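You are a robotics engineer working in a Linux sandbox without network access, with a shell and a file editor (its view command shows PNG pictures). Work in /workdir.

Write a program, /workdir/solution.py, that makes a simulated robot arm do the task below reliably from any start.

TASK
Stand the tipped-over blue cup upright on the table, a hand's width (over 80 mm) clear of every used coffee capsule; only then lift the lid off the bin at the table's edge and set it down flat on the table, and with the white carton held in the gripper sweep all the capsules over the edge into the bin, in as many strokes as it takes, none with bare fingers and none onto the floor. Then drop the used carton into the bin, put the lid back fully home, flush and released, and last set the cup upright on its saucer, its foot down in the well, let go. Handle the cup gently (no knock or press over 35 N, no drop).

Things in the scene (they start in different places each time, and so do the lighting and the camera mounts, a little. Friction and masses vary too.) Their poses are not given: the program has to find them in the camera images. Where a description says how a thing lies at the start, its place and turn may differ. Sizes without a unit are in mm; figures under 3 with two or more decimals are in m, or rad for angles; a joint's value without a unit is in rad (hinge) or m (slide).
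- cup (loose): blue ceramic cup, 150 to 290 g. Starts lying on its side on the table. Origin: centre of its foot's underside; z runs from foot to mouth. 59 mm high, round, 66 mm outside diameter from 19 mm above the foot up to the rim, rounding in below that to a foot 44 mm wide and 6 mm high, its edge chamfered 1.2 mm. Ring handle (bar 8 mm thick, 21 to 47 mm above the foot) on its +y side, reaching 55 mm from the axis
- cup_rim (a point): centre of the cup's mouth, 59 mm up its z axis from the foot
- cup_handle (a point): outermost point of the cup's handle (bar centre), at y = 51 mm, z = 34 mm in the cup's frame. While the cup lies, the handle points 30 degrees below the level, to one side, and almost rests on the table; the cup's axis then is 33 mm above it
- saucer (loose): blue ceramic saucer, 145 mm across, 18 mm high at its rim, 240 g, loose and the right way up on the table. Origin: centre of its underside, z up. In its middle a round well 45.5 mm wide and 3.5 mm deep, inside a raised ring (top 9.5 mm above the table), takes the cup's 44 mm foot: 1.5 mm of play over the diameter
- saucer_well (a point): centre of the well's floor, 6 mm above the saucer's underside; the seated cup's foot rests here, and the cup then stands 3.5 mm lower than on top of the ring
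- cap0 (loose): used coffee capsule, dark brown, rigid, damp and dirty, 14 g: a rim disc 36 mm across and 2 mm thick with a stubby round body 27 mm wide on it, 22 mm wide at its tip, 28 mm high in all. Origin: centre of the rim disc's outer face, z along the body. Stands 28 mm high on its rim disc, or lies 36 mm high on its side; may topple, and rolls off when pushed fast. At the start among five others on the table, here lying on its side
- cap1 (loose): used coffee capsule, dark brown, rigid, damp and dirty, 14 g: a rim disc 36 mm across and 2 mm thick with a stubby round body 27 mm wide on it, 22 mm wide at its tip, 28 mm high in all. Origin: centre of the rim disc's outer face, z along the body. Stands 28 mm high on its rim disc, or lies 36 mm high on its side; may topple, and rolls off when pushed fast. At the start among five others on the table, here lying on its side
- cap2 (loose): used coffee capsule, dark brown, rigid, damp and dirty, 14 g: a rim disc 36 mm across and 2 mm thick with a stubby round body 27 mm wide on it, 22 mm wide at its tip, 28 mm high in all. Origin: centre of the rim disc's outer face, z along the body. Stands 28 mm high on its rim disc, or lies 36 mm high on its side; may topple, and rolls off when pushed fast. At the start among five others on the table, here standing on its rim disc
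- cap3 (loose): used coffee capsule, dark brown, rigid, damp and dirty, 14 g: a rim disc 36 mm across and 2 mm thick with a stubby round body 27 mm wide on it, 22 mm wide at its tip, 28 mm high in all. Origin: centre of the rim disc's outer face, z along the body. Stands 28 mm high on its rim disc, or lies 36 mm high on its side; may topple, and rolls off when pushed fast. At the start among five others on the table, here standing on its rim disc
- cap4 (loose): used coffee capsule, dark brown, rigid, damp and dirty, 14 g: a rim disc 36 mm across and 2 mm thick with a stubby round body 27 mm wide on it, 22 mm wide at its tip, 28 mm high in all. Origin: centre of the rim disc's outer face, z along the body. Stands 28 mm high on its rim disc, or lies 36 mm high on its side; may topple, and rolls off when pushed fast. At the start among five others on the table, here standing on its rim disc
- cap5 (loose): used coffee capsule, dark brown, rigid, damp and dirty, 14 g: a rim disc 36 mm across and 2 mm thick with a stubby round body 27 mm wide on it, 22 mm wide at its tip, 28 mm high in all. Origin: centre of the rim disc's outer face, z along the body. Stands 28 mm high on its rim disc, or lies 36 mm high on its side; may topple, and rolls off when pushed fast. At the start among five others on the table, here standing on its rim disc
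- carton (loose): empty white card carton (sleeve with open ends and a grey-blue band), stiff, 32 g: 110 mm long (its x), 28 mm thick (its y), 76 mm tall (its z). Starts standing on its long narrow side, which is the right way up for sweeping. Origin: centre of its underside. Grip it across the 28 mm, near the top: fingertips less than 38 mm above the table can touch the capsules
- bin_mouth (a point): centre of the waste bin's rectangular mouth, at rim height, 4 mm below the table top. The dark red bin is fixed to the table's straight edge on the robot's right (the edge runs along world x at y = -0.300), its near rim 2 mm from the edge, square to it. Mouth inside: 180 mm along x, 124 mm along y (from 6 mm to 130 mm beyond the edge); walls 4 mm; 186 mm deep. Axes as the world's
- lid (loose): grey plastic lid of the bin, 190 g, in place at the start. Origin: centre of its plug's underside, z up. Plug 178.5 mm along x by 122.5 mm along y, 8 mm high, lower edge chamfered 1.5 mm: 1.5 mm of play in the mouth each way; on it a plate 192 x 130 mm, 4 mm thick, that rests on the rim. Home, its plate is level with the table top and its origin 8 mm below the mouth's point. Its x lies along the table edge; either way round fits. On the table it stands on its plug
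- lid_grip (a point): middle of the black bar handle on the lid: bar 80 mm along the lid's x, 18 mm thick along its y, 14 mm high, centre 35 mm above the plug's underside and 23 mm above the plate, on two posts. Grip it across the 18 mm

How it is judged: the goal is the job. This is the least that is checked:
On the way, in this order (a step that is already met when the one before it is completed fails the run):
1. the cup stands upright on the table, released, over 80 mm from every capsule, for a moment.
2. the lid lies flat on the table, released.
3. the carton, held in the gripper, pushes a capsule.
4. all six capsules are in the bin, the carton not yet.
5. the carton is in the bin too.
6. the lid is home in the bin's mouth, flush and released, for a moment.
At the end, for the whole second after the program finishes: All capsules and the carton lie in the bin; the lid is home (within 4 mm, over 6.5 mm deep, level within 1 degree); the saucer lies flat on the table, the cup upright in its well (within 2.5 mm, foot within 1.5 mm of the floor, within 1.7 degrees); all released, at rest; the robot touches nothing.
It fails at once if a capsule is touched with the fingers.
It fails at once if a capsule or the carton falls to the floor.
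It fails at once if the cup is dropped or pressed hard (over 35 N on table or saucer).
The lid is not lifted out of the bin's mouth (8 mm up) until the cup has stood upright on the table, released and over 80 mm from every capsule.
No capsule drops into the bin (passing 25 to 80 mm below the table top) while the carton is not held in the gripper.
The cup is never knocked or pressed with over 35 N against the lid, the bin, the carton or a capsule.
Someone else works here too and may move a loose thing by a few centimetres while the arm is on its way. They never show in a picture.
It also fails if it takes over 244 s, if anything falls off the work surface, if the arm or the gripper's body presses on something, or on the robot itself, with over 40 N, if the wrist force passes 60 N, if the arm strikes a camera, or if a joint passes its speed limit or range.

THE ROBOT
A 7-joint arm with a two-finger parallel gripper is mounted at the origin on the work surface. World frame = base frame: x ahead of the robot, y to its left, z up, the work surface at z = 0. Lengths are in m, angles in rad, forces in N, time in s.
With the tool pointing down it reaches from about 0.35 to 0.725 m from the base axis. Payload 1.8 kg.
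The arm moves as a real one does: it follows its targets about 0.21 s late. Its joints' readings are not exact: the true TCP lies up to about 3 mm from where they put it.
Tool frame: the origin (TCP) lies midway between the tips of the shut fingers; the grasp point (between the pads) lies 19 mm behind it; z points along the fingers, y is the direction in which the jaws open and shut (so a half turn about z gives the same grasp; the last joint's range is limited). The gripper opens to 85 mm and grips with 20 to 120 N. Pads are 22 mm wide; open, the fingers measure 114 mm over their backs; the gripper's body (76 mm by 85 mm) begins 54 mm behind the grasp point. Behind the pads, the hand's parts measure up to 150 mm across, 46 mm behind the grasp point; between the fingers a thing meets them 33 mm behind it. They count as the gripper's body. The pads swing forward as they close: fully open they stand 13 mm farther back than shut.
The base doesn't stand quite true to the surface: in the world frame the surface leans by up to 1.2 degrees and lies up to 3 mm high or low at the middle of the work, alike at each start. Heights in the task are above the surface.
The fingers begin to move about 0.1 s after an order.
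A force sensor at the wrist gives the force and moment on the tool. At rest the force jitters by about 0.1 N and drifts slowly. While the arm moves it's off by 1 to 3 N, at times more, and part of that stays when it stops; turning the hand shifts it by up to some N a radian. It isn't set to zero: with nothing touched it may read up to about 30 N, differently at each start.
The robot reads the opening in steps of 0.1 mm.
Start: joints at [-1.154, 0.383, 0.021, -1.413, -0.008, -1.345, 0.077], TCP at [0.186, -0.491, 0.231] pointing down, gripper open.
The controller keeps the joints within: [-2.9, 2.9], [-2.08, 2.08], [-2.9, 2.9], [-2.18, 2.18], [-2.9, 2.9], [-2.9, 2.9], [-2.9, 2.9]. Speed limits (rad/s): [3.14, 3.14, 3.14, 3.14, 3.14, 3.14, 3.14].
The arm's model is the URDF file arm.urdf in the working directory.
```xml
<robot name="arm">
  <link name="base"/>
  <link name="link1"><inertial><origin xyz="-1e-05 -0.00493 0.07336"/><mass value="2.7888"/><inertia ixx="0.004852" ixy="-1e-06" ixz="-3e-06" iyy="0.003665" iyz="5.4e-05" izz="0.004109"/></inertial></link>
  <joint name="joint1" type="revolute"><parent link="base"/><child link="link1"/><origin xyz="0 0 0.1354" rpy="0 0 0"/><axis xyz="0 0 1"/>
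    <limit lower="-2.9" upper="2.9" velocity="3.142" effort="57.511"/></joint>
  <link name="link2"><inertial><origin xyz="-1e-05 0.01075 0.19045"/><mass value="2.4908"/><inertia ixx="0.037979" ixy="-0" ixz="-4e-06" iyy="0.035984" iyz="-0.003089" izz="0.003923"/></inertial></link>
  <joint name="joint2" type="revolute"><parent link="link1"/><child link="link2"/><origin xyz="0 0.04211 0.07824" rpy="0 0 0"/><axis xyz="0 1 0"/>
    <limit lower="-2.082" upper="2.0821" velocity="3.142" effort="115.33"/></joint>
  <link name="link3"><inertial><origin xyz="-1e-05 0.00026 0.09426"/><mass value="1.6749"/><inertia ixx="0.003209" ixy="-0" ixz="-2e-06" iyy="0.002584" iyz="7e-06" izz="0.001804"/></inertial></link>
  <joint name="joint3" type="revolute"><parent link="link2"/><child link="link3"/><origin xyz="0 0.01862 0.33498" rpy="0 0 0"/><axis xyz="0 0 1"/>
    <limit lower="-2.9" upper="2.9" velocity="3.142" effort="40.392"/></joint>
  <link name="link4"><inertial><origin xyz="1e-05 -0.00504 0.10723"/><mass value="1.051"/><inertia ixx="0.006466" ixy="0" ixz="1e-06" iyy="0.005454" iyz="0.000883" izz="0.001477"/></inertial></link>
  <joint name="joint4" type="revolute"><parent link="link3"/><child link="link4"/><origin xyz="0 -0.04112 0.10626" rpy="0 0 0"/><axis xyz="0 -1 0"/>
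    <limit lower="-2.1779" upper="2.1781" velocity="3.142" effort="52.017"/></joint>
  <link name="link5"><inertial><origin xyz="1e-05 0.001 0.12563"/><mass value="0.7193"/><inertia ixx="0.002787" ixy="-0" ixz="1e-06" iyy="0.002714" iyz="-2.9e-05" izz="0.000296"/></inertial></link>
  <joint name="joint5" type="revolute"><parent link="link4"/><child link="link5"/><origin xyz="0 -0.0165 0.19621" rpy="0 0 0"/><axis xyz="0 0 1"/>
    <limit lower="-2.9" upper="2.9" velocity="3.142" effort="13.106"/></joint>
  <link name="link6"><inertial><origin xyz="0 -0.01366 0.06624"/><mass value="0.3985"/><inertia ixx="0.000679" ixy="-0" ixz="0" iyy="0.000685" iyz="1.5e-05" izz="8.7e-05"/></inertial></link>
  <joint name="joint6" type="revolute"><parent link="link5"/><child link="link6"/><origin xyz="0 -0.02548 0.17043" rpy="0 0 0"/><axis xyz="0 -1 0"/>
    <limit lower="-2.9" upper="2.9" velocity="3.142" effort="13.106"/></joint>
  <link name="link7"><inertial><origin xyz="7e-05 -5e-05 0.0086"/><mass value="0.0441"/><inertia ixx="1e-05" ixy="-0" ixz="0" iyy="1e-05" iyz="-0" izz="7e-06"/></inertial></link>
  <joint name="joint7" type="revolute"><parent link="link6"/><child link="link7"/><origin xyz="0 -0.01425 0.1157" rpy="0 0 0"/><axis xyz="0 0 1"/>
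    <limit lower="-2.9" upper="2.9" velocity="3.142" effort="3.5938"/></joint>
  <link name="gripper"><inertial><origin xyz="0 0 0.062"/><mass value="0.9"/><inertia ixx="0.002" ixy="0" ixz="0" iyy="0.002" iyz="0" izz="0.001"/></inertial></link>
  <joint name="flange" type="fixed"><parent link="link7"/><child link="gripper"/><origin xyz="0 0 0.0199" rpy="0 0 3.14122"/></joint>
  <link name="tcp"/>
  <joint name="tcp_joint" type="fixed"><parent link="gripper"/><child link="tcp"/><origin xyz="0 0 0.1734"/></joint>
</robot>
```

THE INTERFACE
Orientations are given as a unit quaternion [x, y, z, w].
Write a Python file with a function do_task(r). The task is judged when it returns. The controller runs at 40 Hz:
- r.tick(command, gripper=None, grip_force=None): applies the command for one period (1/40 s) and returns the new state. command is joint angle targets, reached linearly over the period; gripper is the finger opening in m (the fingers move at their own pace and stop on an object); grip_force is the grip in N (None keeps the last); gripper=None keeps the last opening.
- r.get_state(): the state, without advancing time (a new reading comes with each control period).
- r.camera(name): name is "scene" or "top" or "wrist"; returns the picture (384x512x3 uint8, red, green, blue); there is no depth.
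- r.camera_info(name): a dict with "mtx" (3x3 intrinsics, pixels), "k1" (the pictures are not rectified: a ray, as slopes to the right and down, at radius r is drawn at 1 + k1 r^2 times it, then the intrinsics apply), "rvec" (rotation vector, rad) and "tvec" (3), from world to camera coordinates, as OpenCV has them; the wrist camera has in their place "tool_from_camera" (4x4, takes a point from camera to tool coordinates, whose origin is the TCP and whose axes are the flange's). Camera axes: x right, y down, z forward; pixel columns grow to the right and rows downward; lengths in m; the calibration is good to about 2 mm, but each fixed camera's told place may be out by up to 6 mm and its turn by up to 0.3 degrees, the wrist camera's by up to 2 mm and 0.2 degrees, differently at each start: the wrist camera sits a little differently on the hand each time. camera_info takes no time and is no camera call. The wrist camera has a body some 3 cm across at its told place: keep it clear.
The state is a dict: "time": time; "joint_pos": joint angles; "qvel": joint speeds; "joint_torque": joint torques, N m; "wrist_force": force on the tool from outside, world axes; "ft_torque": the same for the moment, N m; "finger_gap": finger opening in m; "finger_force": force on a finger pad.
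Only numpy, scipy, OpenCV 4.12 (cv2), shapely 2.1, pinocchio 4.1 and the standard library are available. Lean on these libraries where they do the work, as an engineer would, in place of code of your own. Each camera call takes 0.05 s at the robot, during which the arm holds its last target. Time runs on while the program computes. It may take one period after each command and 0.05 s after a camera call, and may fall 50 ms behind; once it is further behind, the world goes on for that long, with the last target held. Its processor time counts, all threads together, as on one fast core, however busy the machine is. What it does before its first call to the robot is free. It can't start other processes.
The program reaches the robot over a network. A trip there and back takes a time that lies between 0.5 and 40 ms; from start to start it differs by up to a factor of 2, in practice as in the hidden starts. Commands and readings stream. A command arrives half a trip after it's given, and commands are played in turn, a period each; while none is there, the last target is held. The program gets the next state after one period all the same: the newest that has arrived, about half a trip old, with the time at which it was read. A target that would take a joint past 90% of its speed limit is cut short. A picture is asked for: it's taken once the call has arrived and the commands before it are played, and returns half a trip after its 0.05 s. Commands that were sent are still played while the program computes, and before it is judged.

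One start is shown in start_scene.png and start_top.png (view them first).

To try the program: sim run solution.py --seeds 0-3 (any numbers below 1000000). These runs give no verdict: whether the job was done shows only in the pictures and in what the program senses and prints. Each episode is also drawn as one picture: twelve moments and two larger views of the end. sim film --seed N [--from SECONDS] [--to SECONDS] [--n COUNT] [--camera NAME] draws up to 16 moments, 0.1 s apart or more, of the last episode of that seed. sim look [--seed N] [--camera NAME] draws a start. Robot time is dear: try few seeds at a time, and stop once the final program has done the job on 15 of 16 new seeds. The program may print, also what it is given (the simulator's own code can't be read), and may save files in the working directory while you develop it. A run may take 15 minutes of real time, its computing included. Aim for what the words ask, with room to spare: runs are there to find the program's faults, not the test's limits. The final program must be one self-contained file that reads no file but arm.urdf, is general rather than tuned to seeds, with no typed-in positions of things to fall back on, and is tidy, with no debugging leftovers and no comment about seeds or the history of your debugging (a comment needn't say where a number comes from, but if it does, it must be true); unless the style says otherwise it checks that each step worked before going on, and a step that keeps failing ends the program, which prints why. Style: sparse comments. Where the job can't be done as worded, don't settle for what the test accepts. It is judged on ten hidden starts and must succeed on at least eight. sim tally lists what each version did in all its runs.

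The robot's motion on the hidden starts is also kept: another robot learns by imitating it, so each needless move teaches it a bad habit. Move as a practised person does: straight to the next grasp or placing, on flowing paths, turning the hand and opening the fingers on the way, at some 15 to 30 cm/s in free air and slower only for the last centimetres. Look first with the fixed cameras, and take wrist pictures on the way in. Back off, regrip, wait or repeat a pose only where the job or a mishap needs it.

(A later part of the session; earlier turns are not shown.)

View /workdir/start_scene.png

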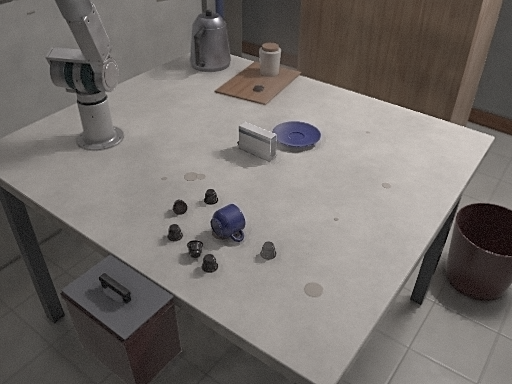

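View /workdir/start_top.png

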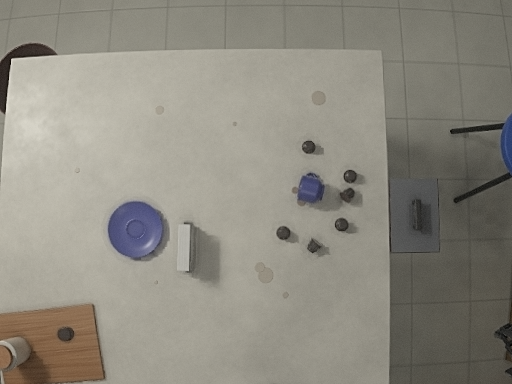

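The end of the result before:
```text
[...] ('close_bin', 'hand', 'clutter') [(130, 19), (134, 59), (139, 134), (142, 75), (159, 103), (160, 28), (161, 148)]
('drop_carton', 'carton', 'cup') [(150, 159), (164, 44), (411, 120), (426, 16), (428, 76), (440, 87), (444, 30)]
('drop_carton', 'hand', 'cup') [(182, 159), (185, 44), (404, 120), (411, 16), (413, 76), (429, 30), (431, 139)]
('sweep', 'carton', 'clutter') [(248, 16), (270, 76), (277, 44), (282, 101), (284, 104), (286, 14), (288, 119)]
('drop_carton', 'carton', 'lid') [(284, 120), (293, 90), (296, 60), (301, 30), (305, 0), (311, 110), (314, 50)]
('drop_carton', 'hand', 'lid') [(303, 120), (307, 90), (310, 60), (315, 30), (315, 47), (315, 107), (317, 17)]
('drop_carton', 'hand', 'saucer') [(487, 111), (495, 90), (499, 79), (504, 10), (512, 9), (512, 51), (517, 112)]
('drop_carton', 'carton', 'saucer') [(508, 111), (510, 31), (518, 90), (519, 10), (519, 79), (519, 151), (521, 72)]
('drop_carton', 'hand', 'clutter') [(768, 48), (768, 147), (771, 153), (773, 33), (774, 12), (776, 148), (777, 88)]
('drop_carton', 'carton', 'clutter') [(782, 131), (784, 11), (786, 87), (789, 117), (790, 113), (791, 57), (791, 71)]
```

```bash
cd /workdir; python3 - <<'E'
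import pickle
A=pickle.load(open("/tmp/c0.pkl","rb"))
for k in [('stand_cup','hand','capsules'),('stand_cup','cup','capsules'),('stand_cup','hand','carton')]:print(k,sorted(d for d,n in A[k] if n<30))
E
sim run solution.py --seeds 210,300-302; sim tally | tail -1; python3 dev/ends.py 210 300 301 302
```

View /workdir/dev/z.png

```text
('stand_cup', 'hand', 'capsules') [14, 14, 15, 16, 16, 17, 17, 18, 19, 20, 21, 21, 22, 22, 24, 24, 24, 25, 25, 25, 26, 26, 26, 27, 27, 27, 28, 29, 30, 40]
('stand_cup', 'cup', 'capsules') [23, 28, 30, 33, 34, 38, 39, 39, 40, 40, 40, 41, 41, 42, 42, 43, 43, 43, 44, 46, 48, 48, 49, 50, 52, 54, 54, 54, 58, 60]
('stand_cup', 'hand', 'carton') [7, 28, 31, 37, 37, 38, 40, 46, 46, 47, 49, 50, 52, 53, 54, 54, 55, 55, 56, 59, 59, 60, 62, 63, 75, 78, 78, 84, 122, 135]
seed 210: ran (62.28 s, 0.09 s of it while the program computed)
  peaks (forces smoothed over 0.04 s; joint_speed as a share of its limit): {'wrist_N': 12.55, 'joint_speed': 0.47}; upsets: ['carton was moved 23 mm at 2.6 s']
seed 300: ran (59.54 s, 0.17 s of it while the program computed)
  peaks (forces smoothed over 0.04 s; joint_speed as a share of its limit): {'wrist_N': 12.22, 'joint_speed': 0.47}; upsets: ['carton was moved 15 mm at 5.7 s']
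seed 301: ran (72.08 s, 0.16 s of it while the program computed)
  peaks (forces smoothed over 0.04 s; joint_speed as a share of its limit): {'wrist_N': 12.08, 'joint_speed': 0.42}; upsets: ['carton was moved 23 mm at 3.0 s']
seed 302: ran (71.35 s, 0.11 s of it while the program computed)
  peaks (forces smoothed over 0.04 s; joint_speed as a share of its limit): {'wrist_N': 13.08, 'joint_speed': 0.43}; upsets: ['carton was moved 35 mm at 3.0 s']
seed 210 drawn, picture: /workdir/pics/film_67_210.png
seed 300 drawn, picture: /workdir/pics/film_67_300.png
seed 301 drawn, picture: /workdir/pics/film_67_301.png
seed 302 drawn, picture: /workdir/pics/film_67_302.png
4 run
version 11, solution.py as it stands: 4 runs, on seeds 210,300-302; peak wrist force 13 N, highest fall 156 mm
```

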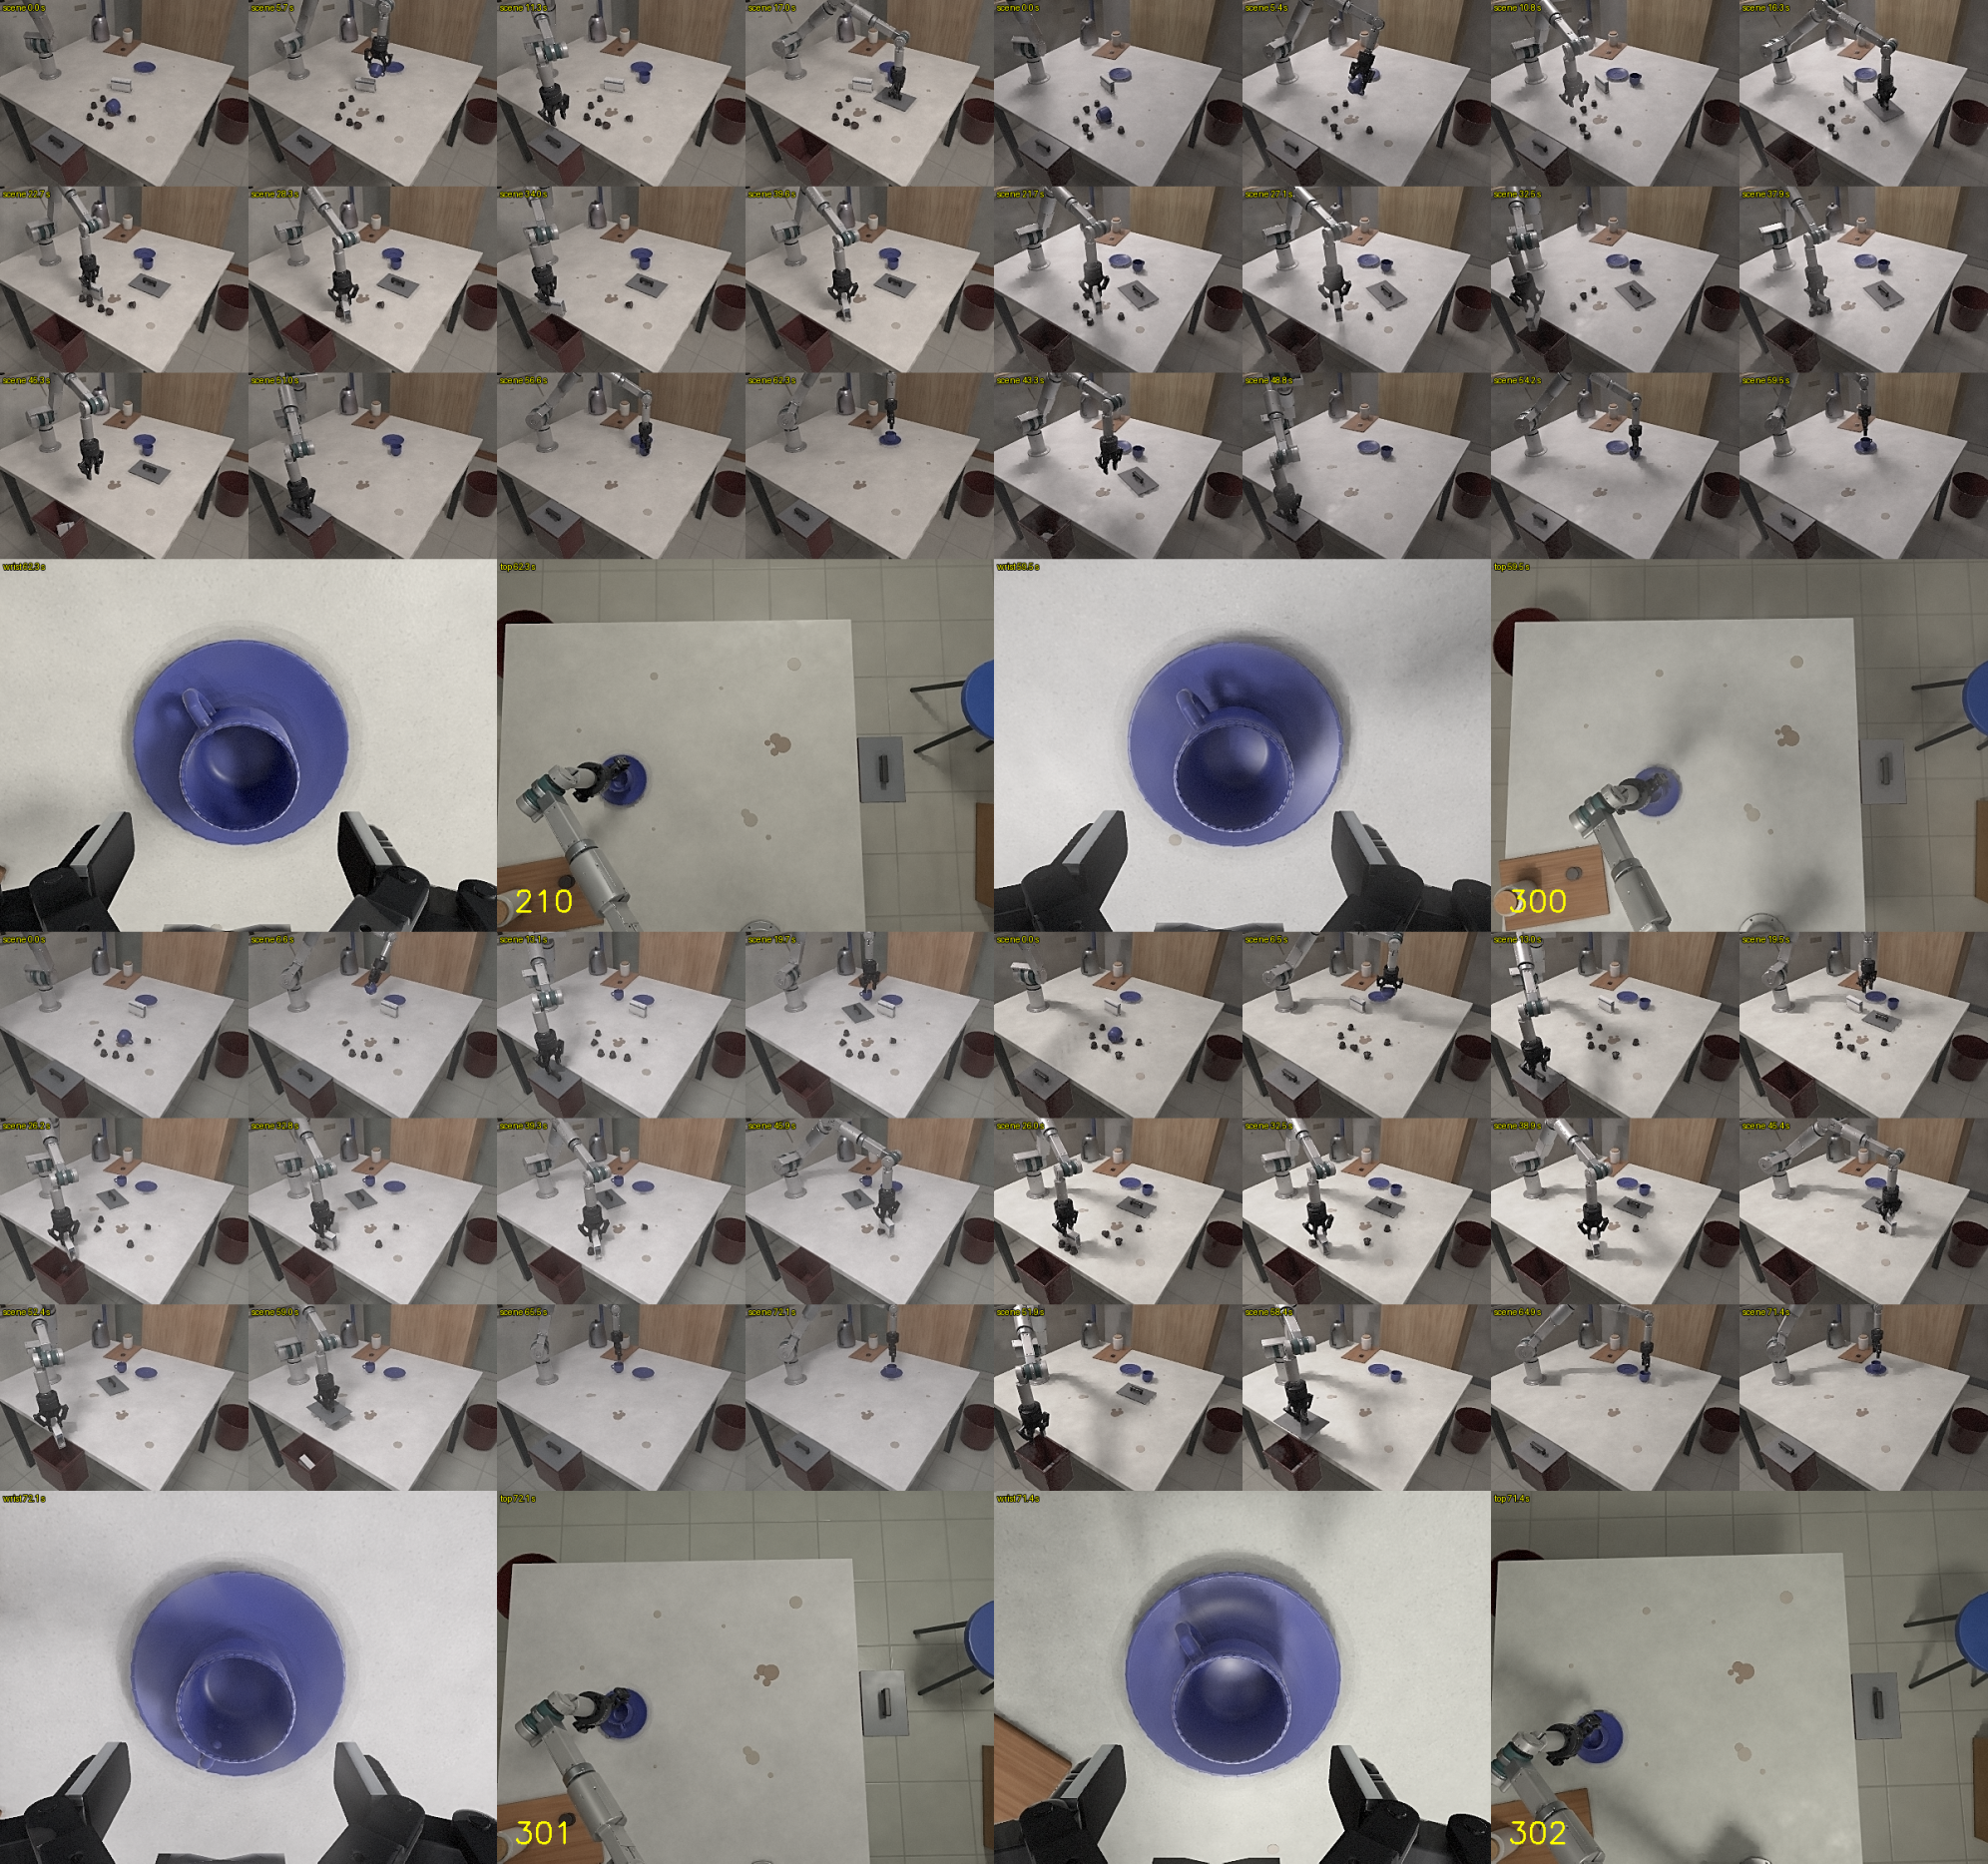

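```bash
cd /workdir; sim run solution.py --seeds 303-306; sim tally | tail -1; python3 dev/ends.py 303 304 305 306
```

View /workdir/dev/z.png

```text
seed 303: ran (67.08 s, 0.18 s of it while the program computed)
  peaks (forces smoothed over 0.04 s; joint_speed as a share of its limit): {'wrist_N': 12.41, 'joint_speed': 0.48}
seed 304: ran (66.89 s, 0.09 s of it while the program computed)
  peaks (forces smoothed over 0.04 s; joint_speed as a share of its limit): {'wrist_N': 12.02, 'joint_speed': 0.44}
seed 305: ran (70.65 s, 0.11 s of it while the program computed)
  peaks (forces smoothed over 0.04 s; joint_speed as a share of its limit): {'wrist_N': 12.23, 'joint_speed': 0.43}; upsets: ['carton was moved 32 mm at 2.6 s']
seed 306: ran (67.78 s, 0.11 s of it while the program computed)
  peaks (forces smoothed over 0.04 s; joint_speed as a share of its limit): {'wrist_N': 12.59, 'joint_speed': 0.44}; upsets: ['carton was moved 31 mm at 2.4 s']
seed 303 drawn, picture: /workdir/pics/film_71_303.png
seed 304 drawn, picture: /workdir/pics/film_71_304.png
seed 305 drawn, picture: /workdir/pics/film_71_305.png
seed 306 drawn, picture: /workdir/pics/film_71_306.png
4 run
version 11, solution.py as it stands: 8 runs, on seeds 210,300-306; peak wrist force 13 N, highest fall 183 mm
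```

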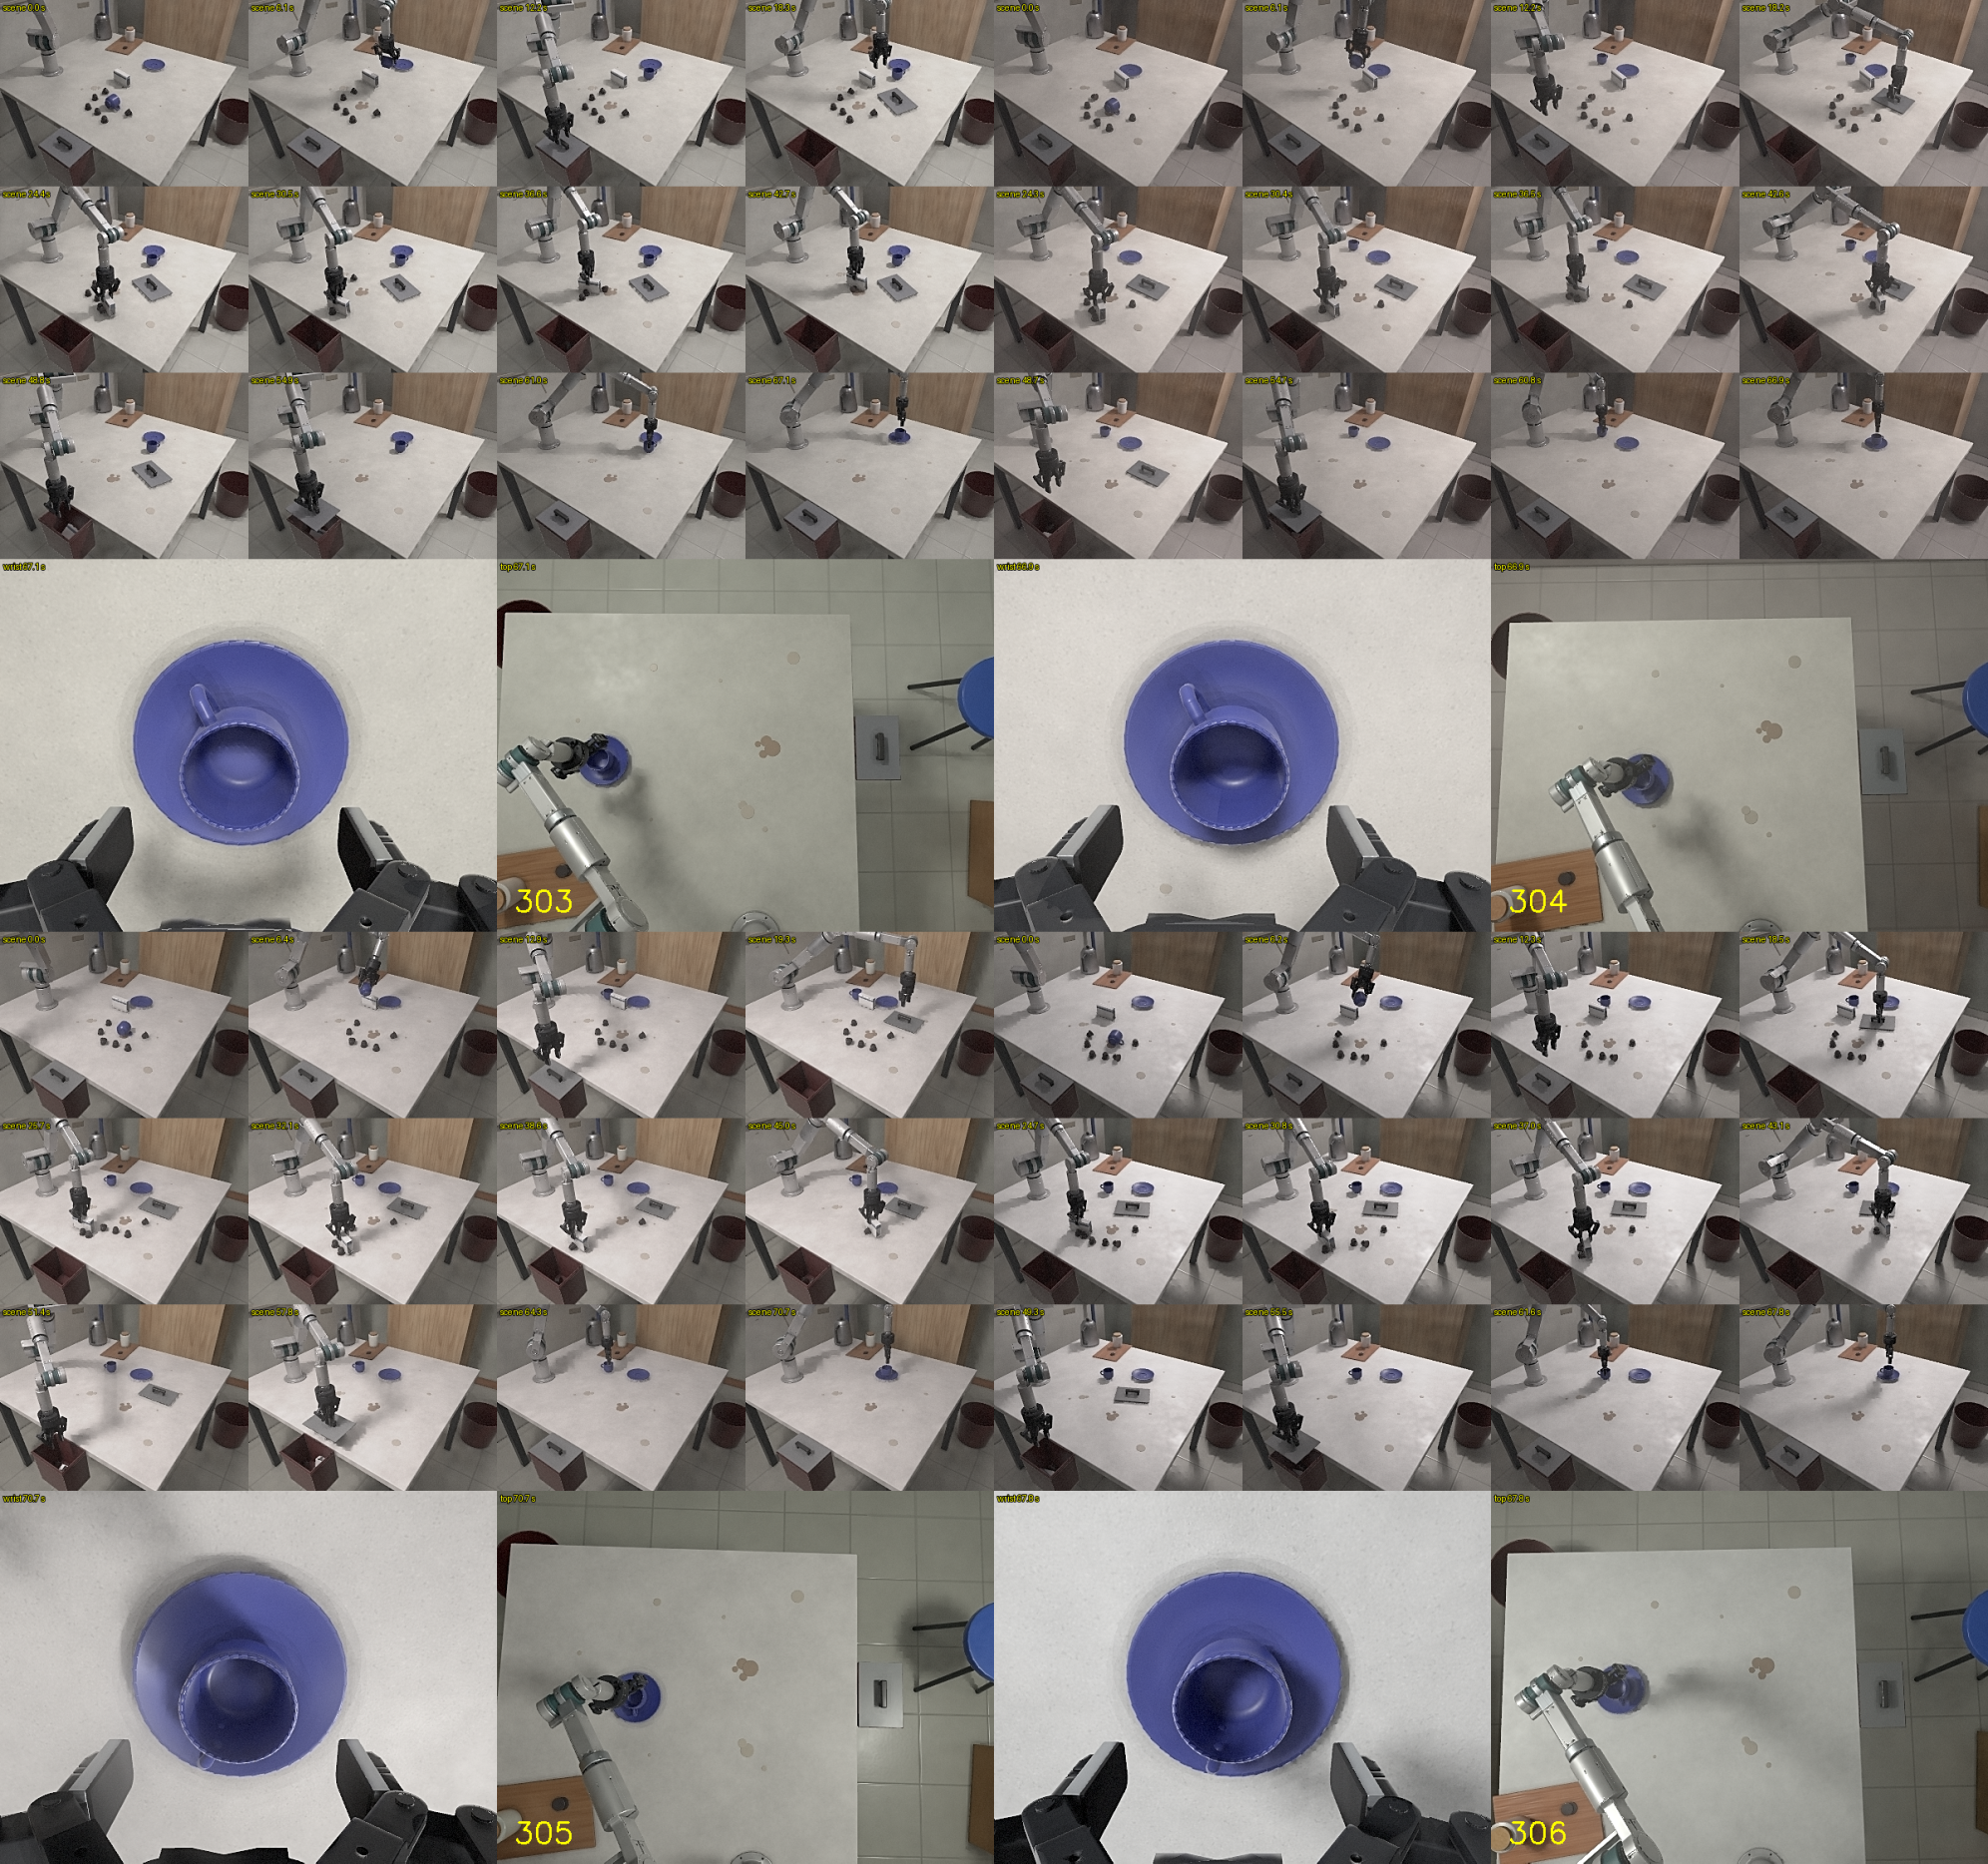

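```bash
cd /workdir; sim run solution.py --seeds 307-310; sim tally | tail -1; python3 dev/ends.py 307 308 309 310
```

View /workdir/dev/z.png

```text
seed 307: ran (67.71 s, 0.1 s of it while the program computed)
  peaks (forces smoothed over 0.04 s; joint_speed as a share of its limit): {'wrist_N': 11.24, 'joint_speed': 0.54}
seed 308: ran (62.53 s, 0.11 s of it while the program computed)
  peaks (forces smoothed over 0.04 s; joint_speed as a share of its limit): {'wrist_N': 11.0, 'joint_speed': 0.46}; upsets: ['carton was moved 21 mm at 2.5 s']
seed 309: ran (60.59 s, 0.13 s of it while the program computed)
  peaks (forces smoothed over 0.04 s; joint_speed as a share of its limit): {'wrist_N': 12.34, 'joint_speed': 0.5}
seed 310: ran (9.87 s, 0.09 s of it while the program computed)
  peaks (forces smoothed over 0.04 s; joint_speed as a share of its limit): {'wrist_N': 5.96, 'joint_speed': 0.42}
  printed:
    Stopped: nothing is there to set the load on.
seed 307 drawn, picture: /workdir/pics/film_75_307.png
seed 308 drawn, picture: /workdir/pics/film_75_308.png
seed 309 drawn, picture: /workdir/pics/film_75_309.png
seed 310 drawn, picture: /workdir/pics/film_75_310.png
4 run
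version 11, solution.py as it stands: 12 runs, on seeds 210,300-310; peak wrist force 13 N, highest fall 183 mm
```

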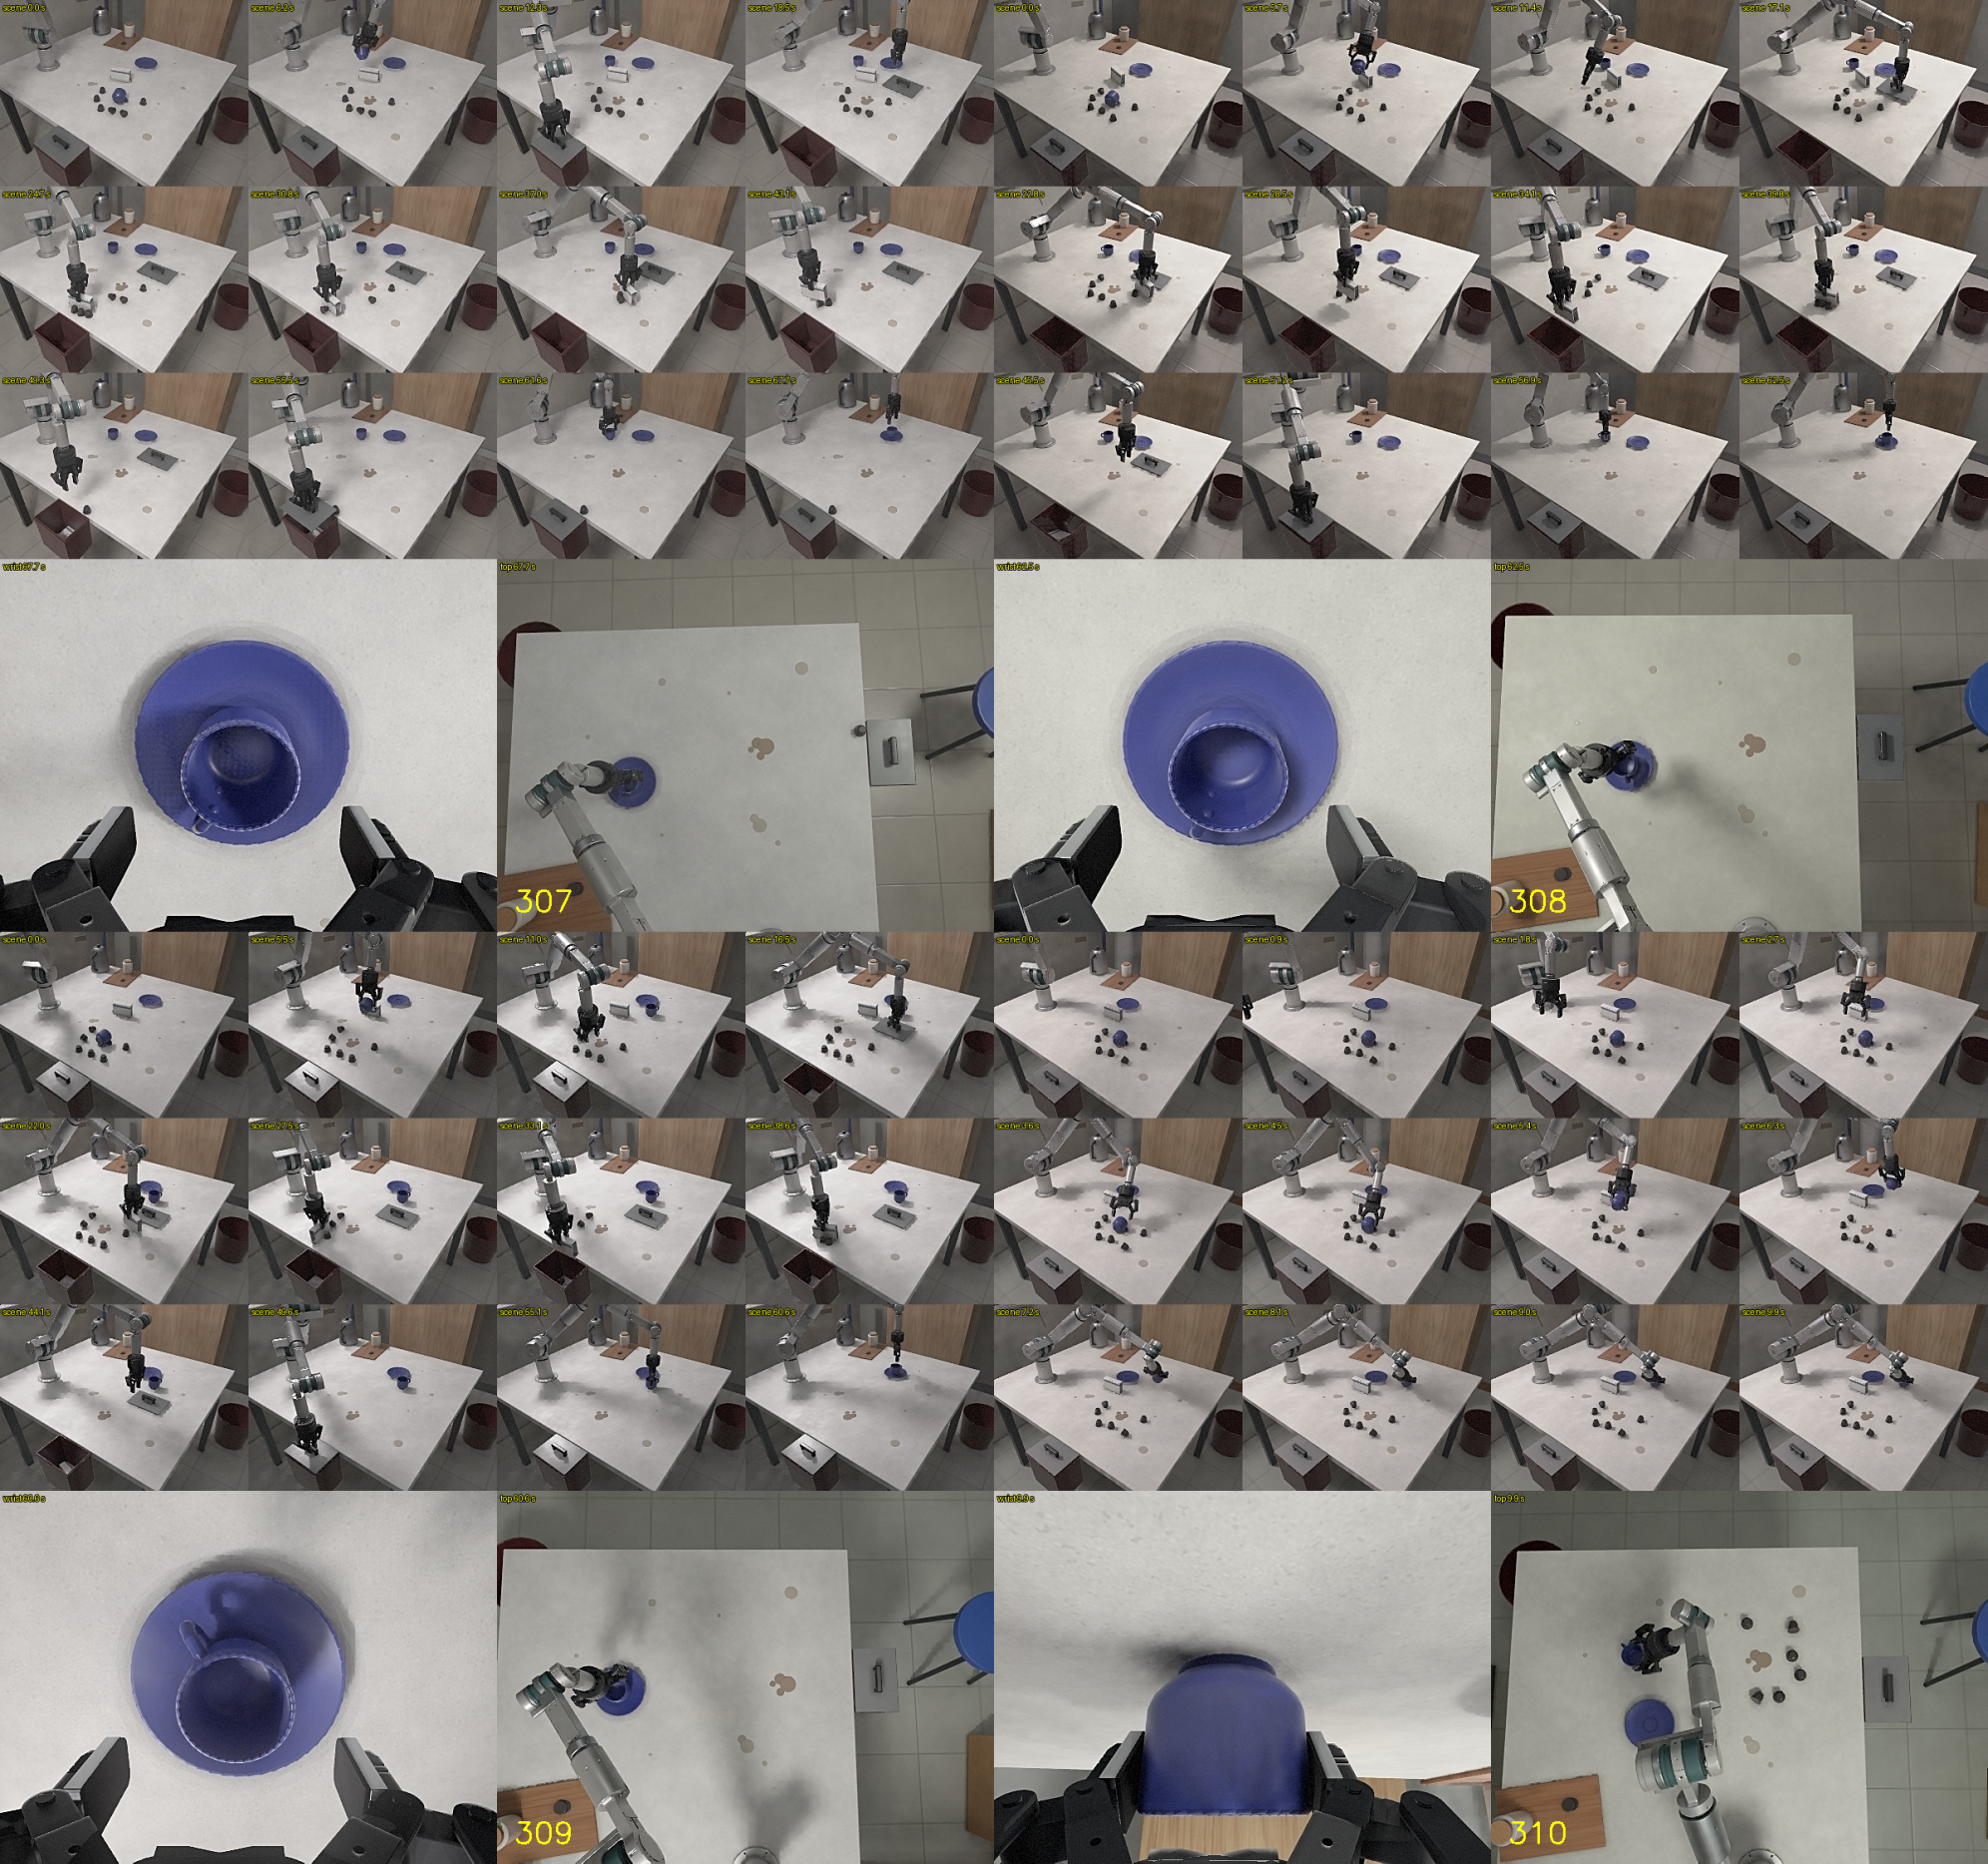

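```bash
cd /workdir; sim film --seed 307 --from 41 --to 48 --n 16 --camera scene; sim run dev/run.py --seeds 307,310 | cut -c1-150 | grep -v "t track_lid\|choose_lid\|locate_saucer"
```

```text
picture: /workdir/pics/part_6_307.png
seed 307: ran (67.71 s, 0.1 s of it while the program computed)
  peaks (forces smoothed over 0.04 s; joint_speed as a share of its limit): {'wrist_N': 11.24, 'joint_speed': 0.54}
  printed:
    data/run_348.379.pkl
       0.0 v1 s locate_cup [579.2 -35.2  33. ] 19.0 (92ms) m=0.87
       0.0 v1 s find_carton [460.6 150.   -0.1] 20.0 (100ms) m=0.8
       0.0 v1 s find_lid_on_bin [ 553.8 -368.   -12. ] 0.0 (16ms) m=0.98
       0.0 v1 s find_capsules 475,-67/41 593,-93L/42 651,-77L/42 453,1/43 675,55/43 539,-107/44 (16ms) 
       2.9 v2 w locate_cup [576.1 -36.5  31.1] 21.4 (20ms) m=0.93
       3.2 v3 w locate_cup [576.5 -36.6  30.3] 21.8 (20ms) m=0.93
       4.0 v3 w plan_standing [325. 250.   0.] 43.8 (66ms) 
       4.3 v3 w finish_grip True (8ms) gap=65.3 f=31
       8.4 v3 w touch_down -0.75 (71ms) dF=[-0.4 -0.   3.8]
      11.9 v4 w track_lid [ 548.5 -371.6  -15.7] -0.0 (20ms) m=0.53
      12.2 v5 w track_lid [ 548.4 -370.3  -14.1] -0.1 (15ms) m=0.95
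      12.8 v6 w measure_in_hand [-11.4  -0.8  25. ] 0.0 (20ms) m=0.94
      12.8 v7 t locate_cup [320.8 244.8  -0. ] 43.8 (20ms) m=0.73
      12.8 v7 t track_carton [455.8 146.    0. ] 23.1 (16ms) m=0.93
      12.8 v7 t find_capsules 471,-72/42 645,-78L/43 587,-96L/43 533,-112/44 671,52/44 447,0/45 (16ms) 
      13.2 v7 t finish_grip True (5ms) gap=16.9 f=54
      17.2 v7 t touch_down 0.90 (71ms) dF=[-0.1  0.4  1.2]
      19.1 v8 w track_carton [459.1 150.5  -0.8] 20.1 (19ms) m=0.82
      19.5 v9 w track_carton [459.  150.5   0.1] 20.0 (23ms) m=0.83
      20.1 v10 t find_capsules 469,-70/43 587,-96/44 645,-78L/44 671,52/44 447,0/44 533,-110/45 487,102L/66 (24ms) 
      20.4 v10 t finish_grip True (7ms) gap=27.4 f=31
      20.4 v10 t plan_stroke h=15 [455.7  35.6] [ 552.5 -325.5] [4, 0, 5] (15ms) 
      25.9 v11 t find_capsules 587,-96L/43 645,-78L/43 671,52/44 (16ms) 
      25.9 v11 t plan_stroke h=-10 [562.6 -59.3] [ 518.5 -309.4] [0] (12ms) 
      32.3 v12 t find_capsules 645,-78L/43 671,52/44 (20ms) 
      32.3 v12 t plan_stroke h=-25 [711.3  68.3] [ 524.7 -332. ] [1, 0] (8ms) 
      42.1 v13 t find_capsules 487,-238L/41 507,-204/44 479,-210L/69 467,-258L/70 (16ms) 
      42.1 v13 t plan_stroke h=40 [ 457.6 -203.4] [ 576.9 -345.5] [0, 1] (4ms) 
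      47.0 v14 t find_capsules 605,-280L/55 (16ms) 
      51.2 v16 w track_lid [660.8 217.7  -3.4] 0.4 (47ms) m=0.95
      51.6 v17 w track_lid [660.9 217.8  -3.8] 0.3 (11ms) m=0.94
      52.5 v17 w finish_grip True (5ms) gap=16.9 f=53
      55.2 v18 w measure_in_hand [-12.3   2.2  20.7] -0.1 (16ms) m=0.79
      57.1 v18 w touch_down -0.25 (32ms) dF=[-1.4  1.7  8.8]
      57.2 v19 t locate_cup [320.8 244.7  -0. ] 43.8 (19ms) m=0.73
      60.6 v20 w locate_cup [322.5 248.2  -1.8] 43.8 (12ms) m=0.9
      61.0 v21 w locate_cup [322.9 247.1  -0.9] 43.8 (16ms) m=0.9
      62.0 v21 w finish_grip True (5ms) gap=64.9 f=31
      62.0 v22 w measure_in_hand [-0.4  1.8 24.7] -55.5 (8ms) m=0.84
      65.2 v24 w touch_down 0.00 (24ms) dF=[-0.7 -0.2  4.5]
seed 310: ran (9.87 s, 0.09 s of it while the program computed)
  peaks (forces smoothed over 0.04 s; joint_speed as a share of its limit): {'wrist_N': 5.96, 'joint_speed': 0.42}
  printed:
    Stopped: nothing is there to set the load on.
    data/run_344.857.pkl
       0.0 v1 s locate_cup [608.3 -37.6  33. ] 12.3 (92ms) m=0.92
       0.0 v1 s find_carton [433.4 150.8  -0.1] 3.6 (96ms) m=0.98
       0.0 v1 s find_lid_on_bin [ 523.4 -368.   -12. ] 0.0 (20ms) m=0.67
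       0.0 v1 s find_capsules 564,-118/32 620,-96/33 500,-56/33 718,36/34 708,-100L/34 502,2L/36 (16ms) 
       3.0 v2 w locate_cup [601.9 -39.   29.7] 10.6 (20ms) m=0.95
       3.3 v3 w locate_cup [601.4 -39.8  31. ] 11.0 (20ms) m=0.94
       4.0 v3 w plan_standing [610. 355.   0.] -42.0 (67ms) 
       4.3 v3 w finish_grip True (7ms) gap=65.1 f=31
seed 307 drawn, picture: /workdir/pics/film_77_307.png
seed 310 drawn, picture: /workdir/pics/film_77_310.png
2 run
```

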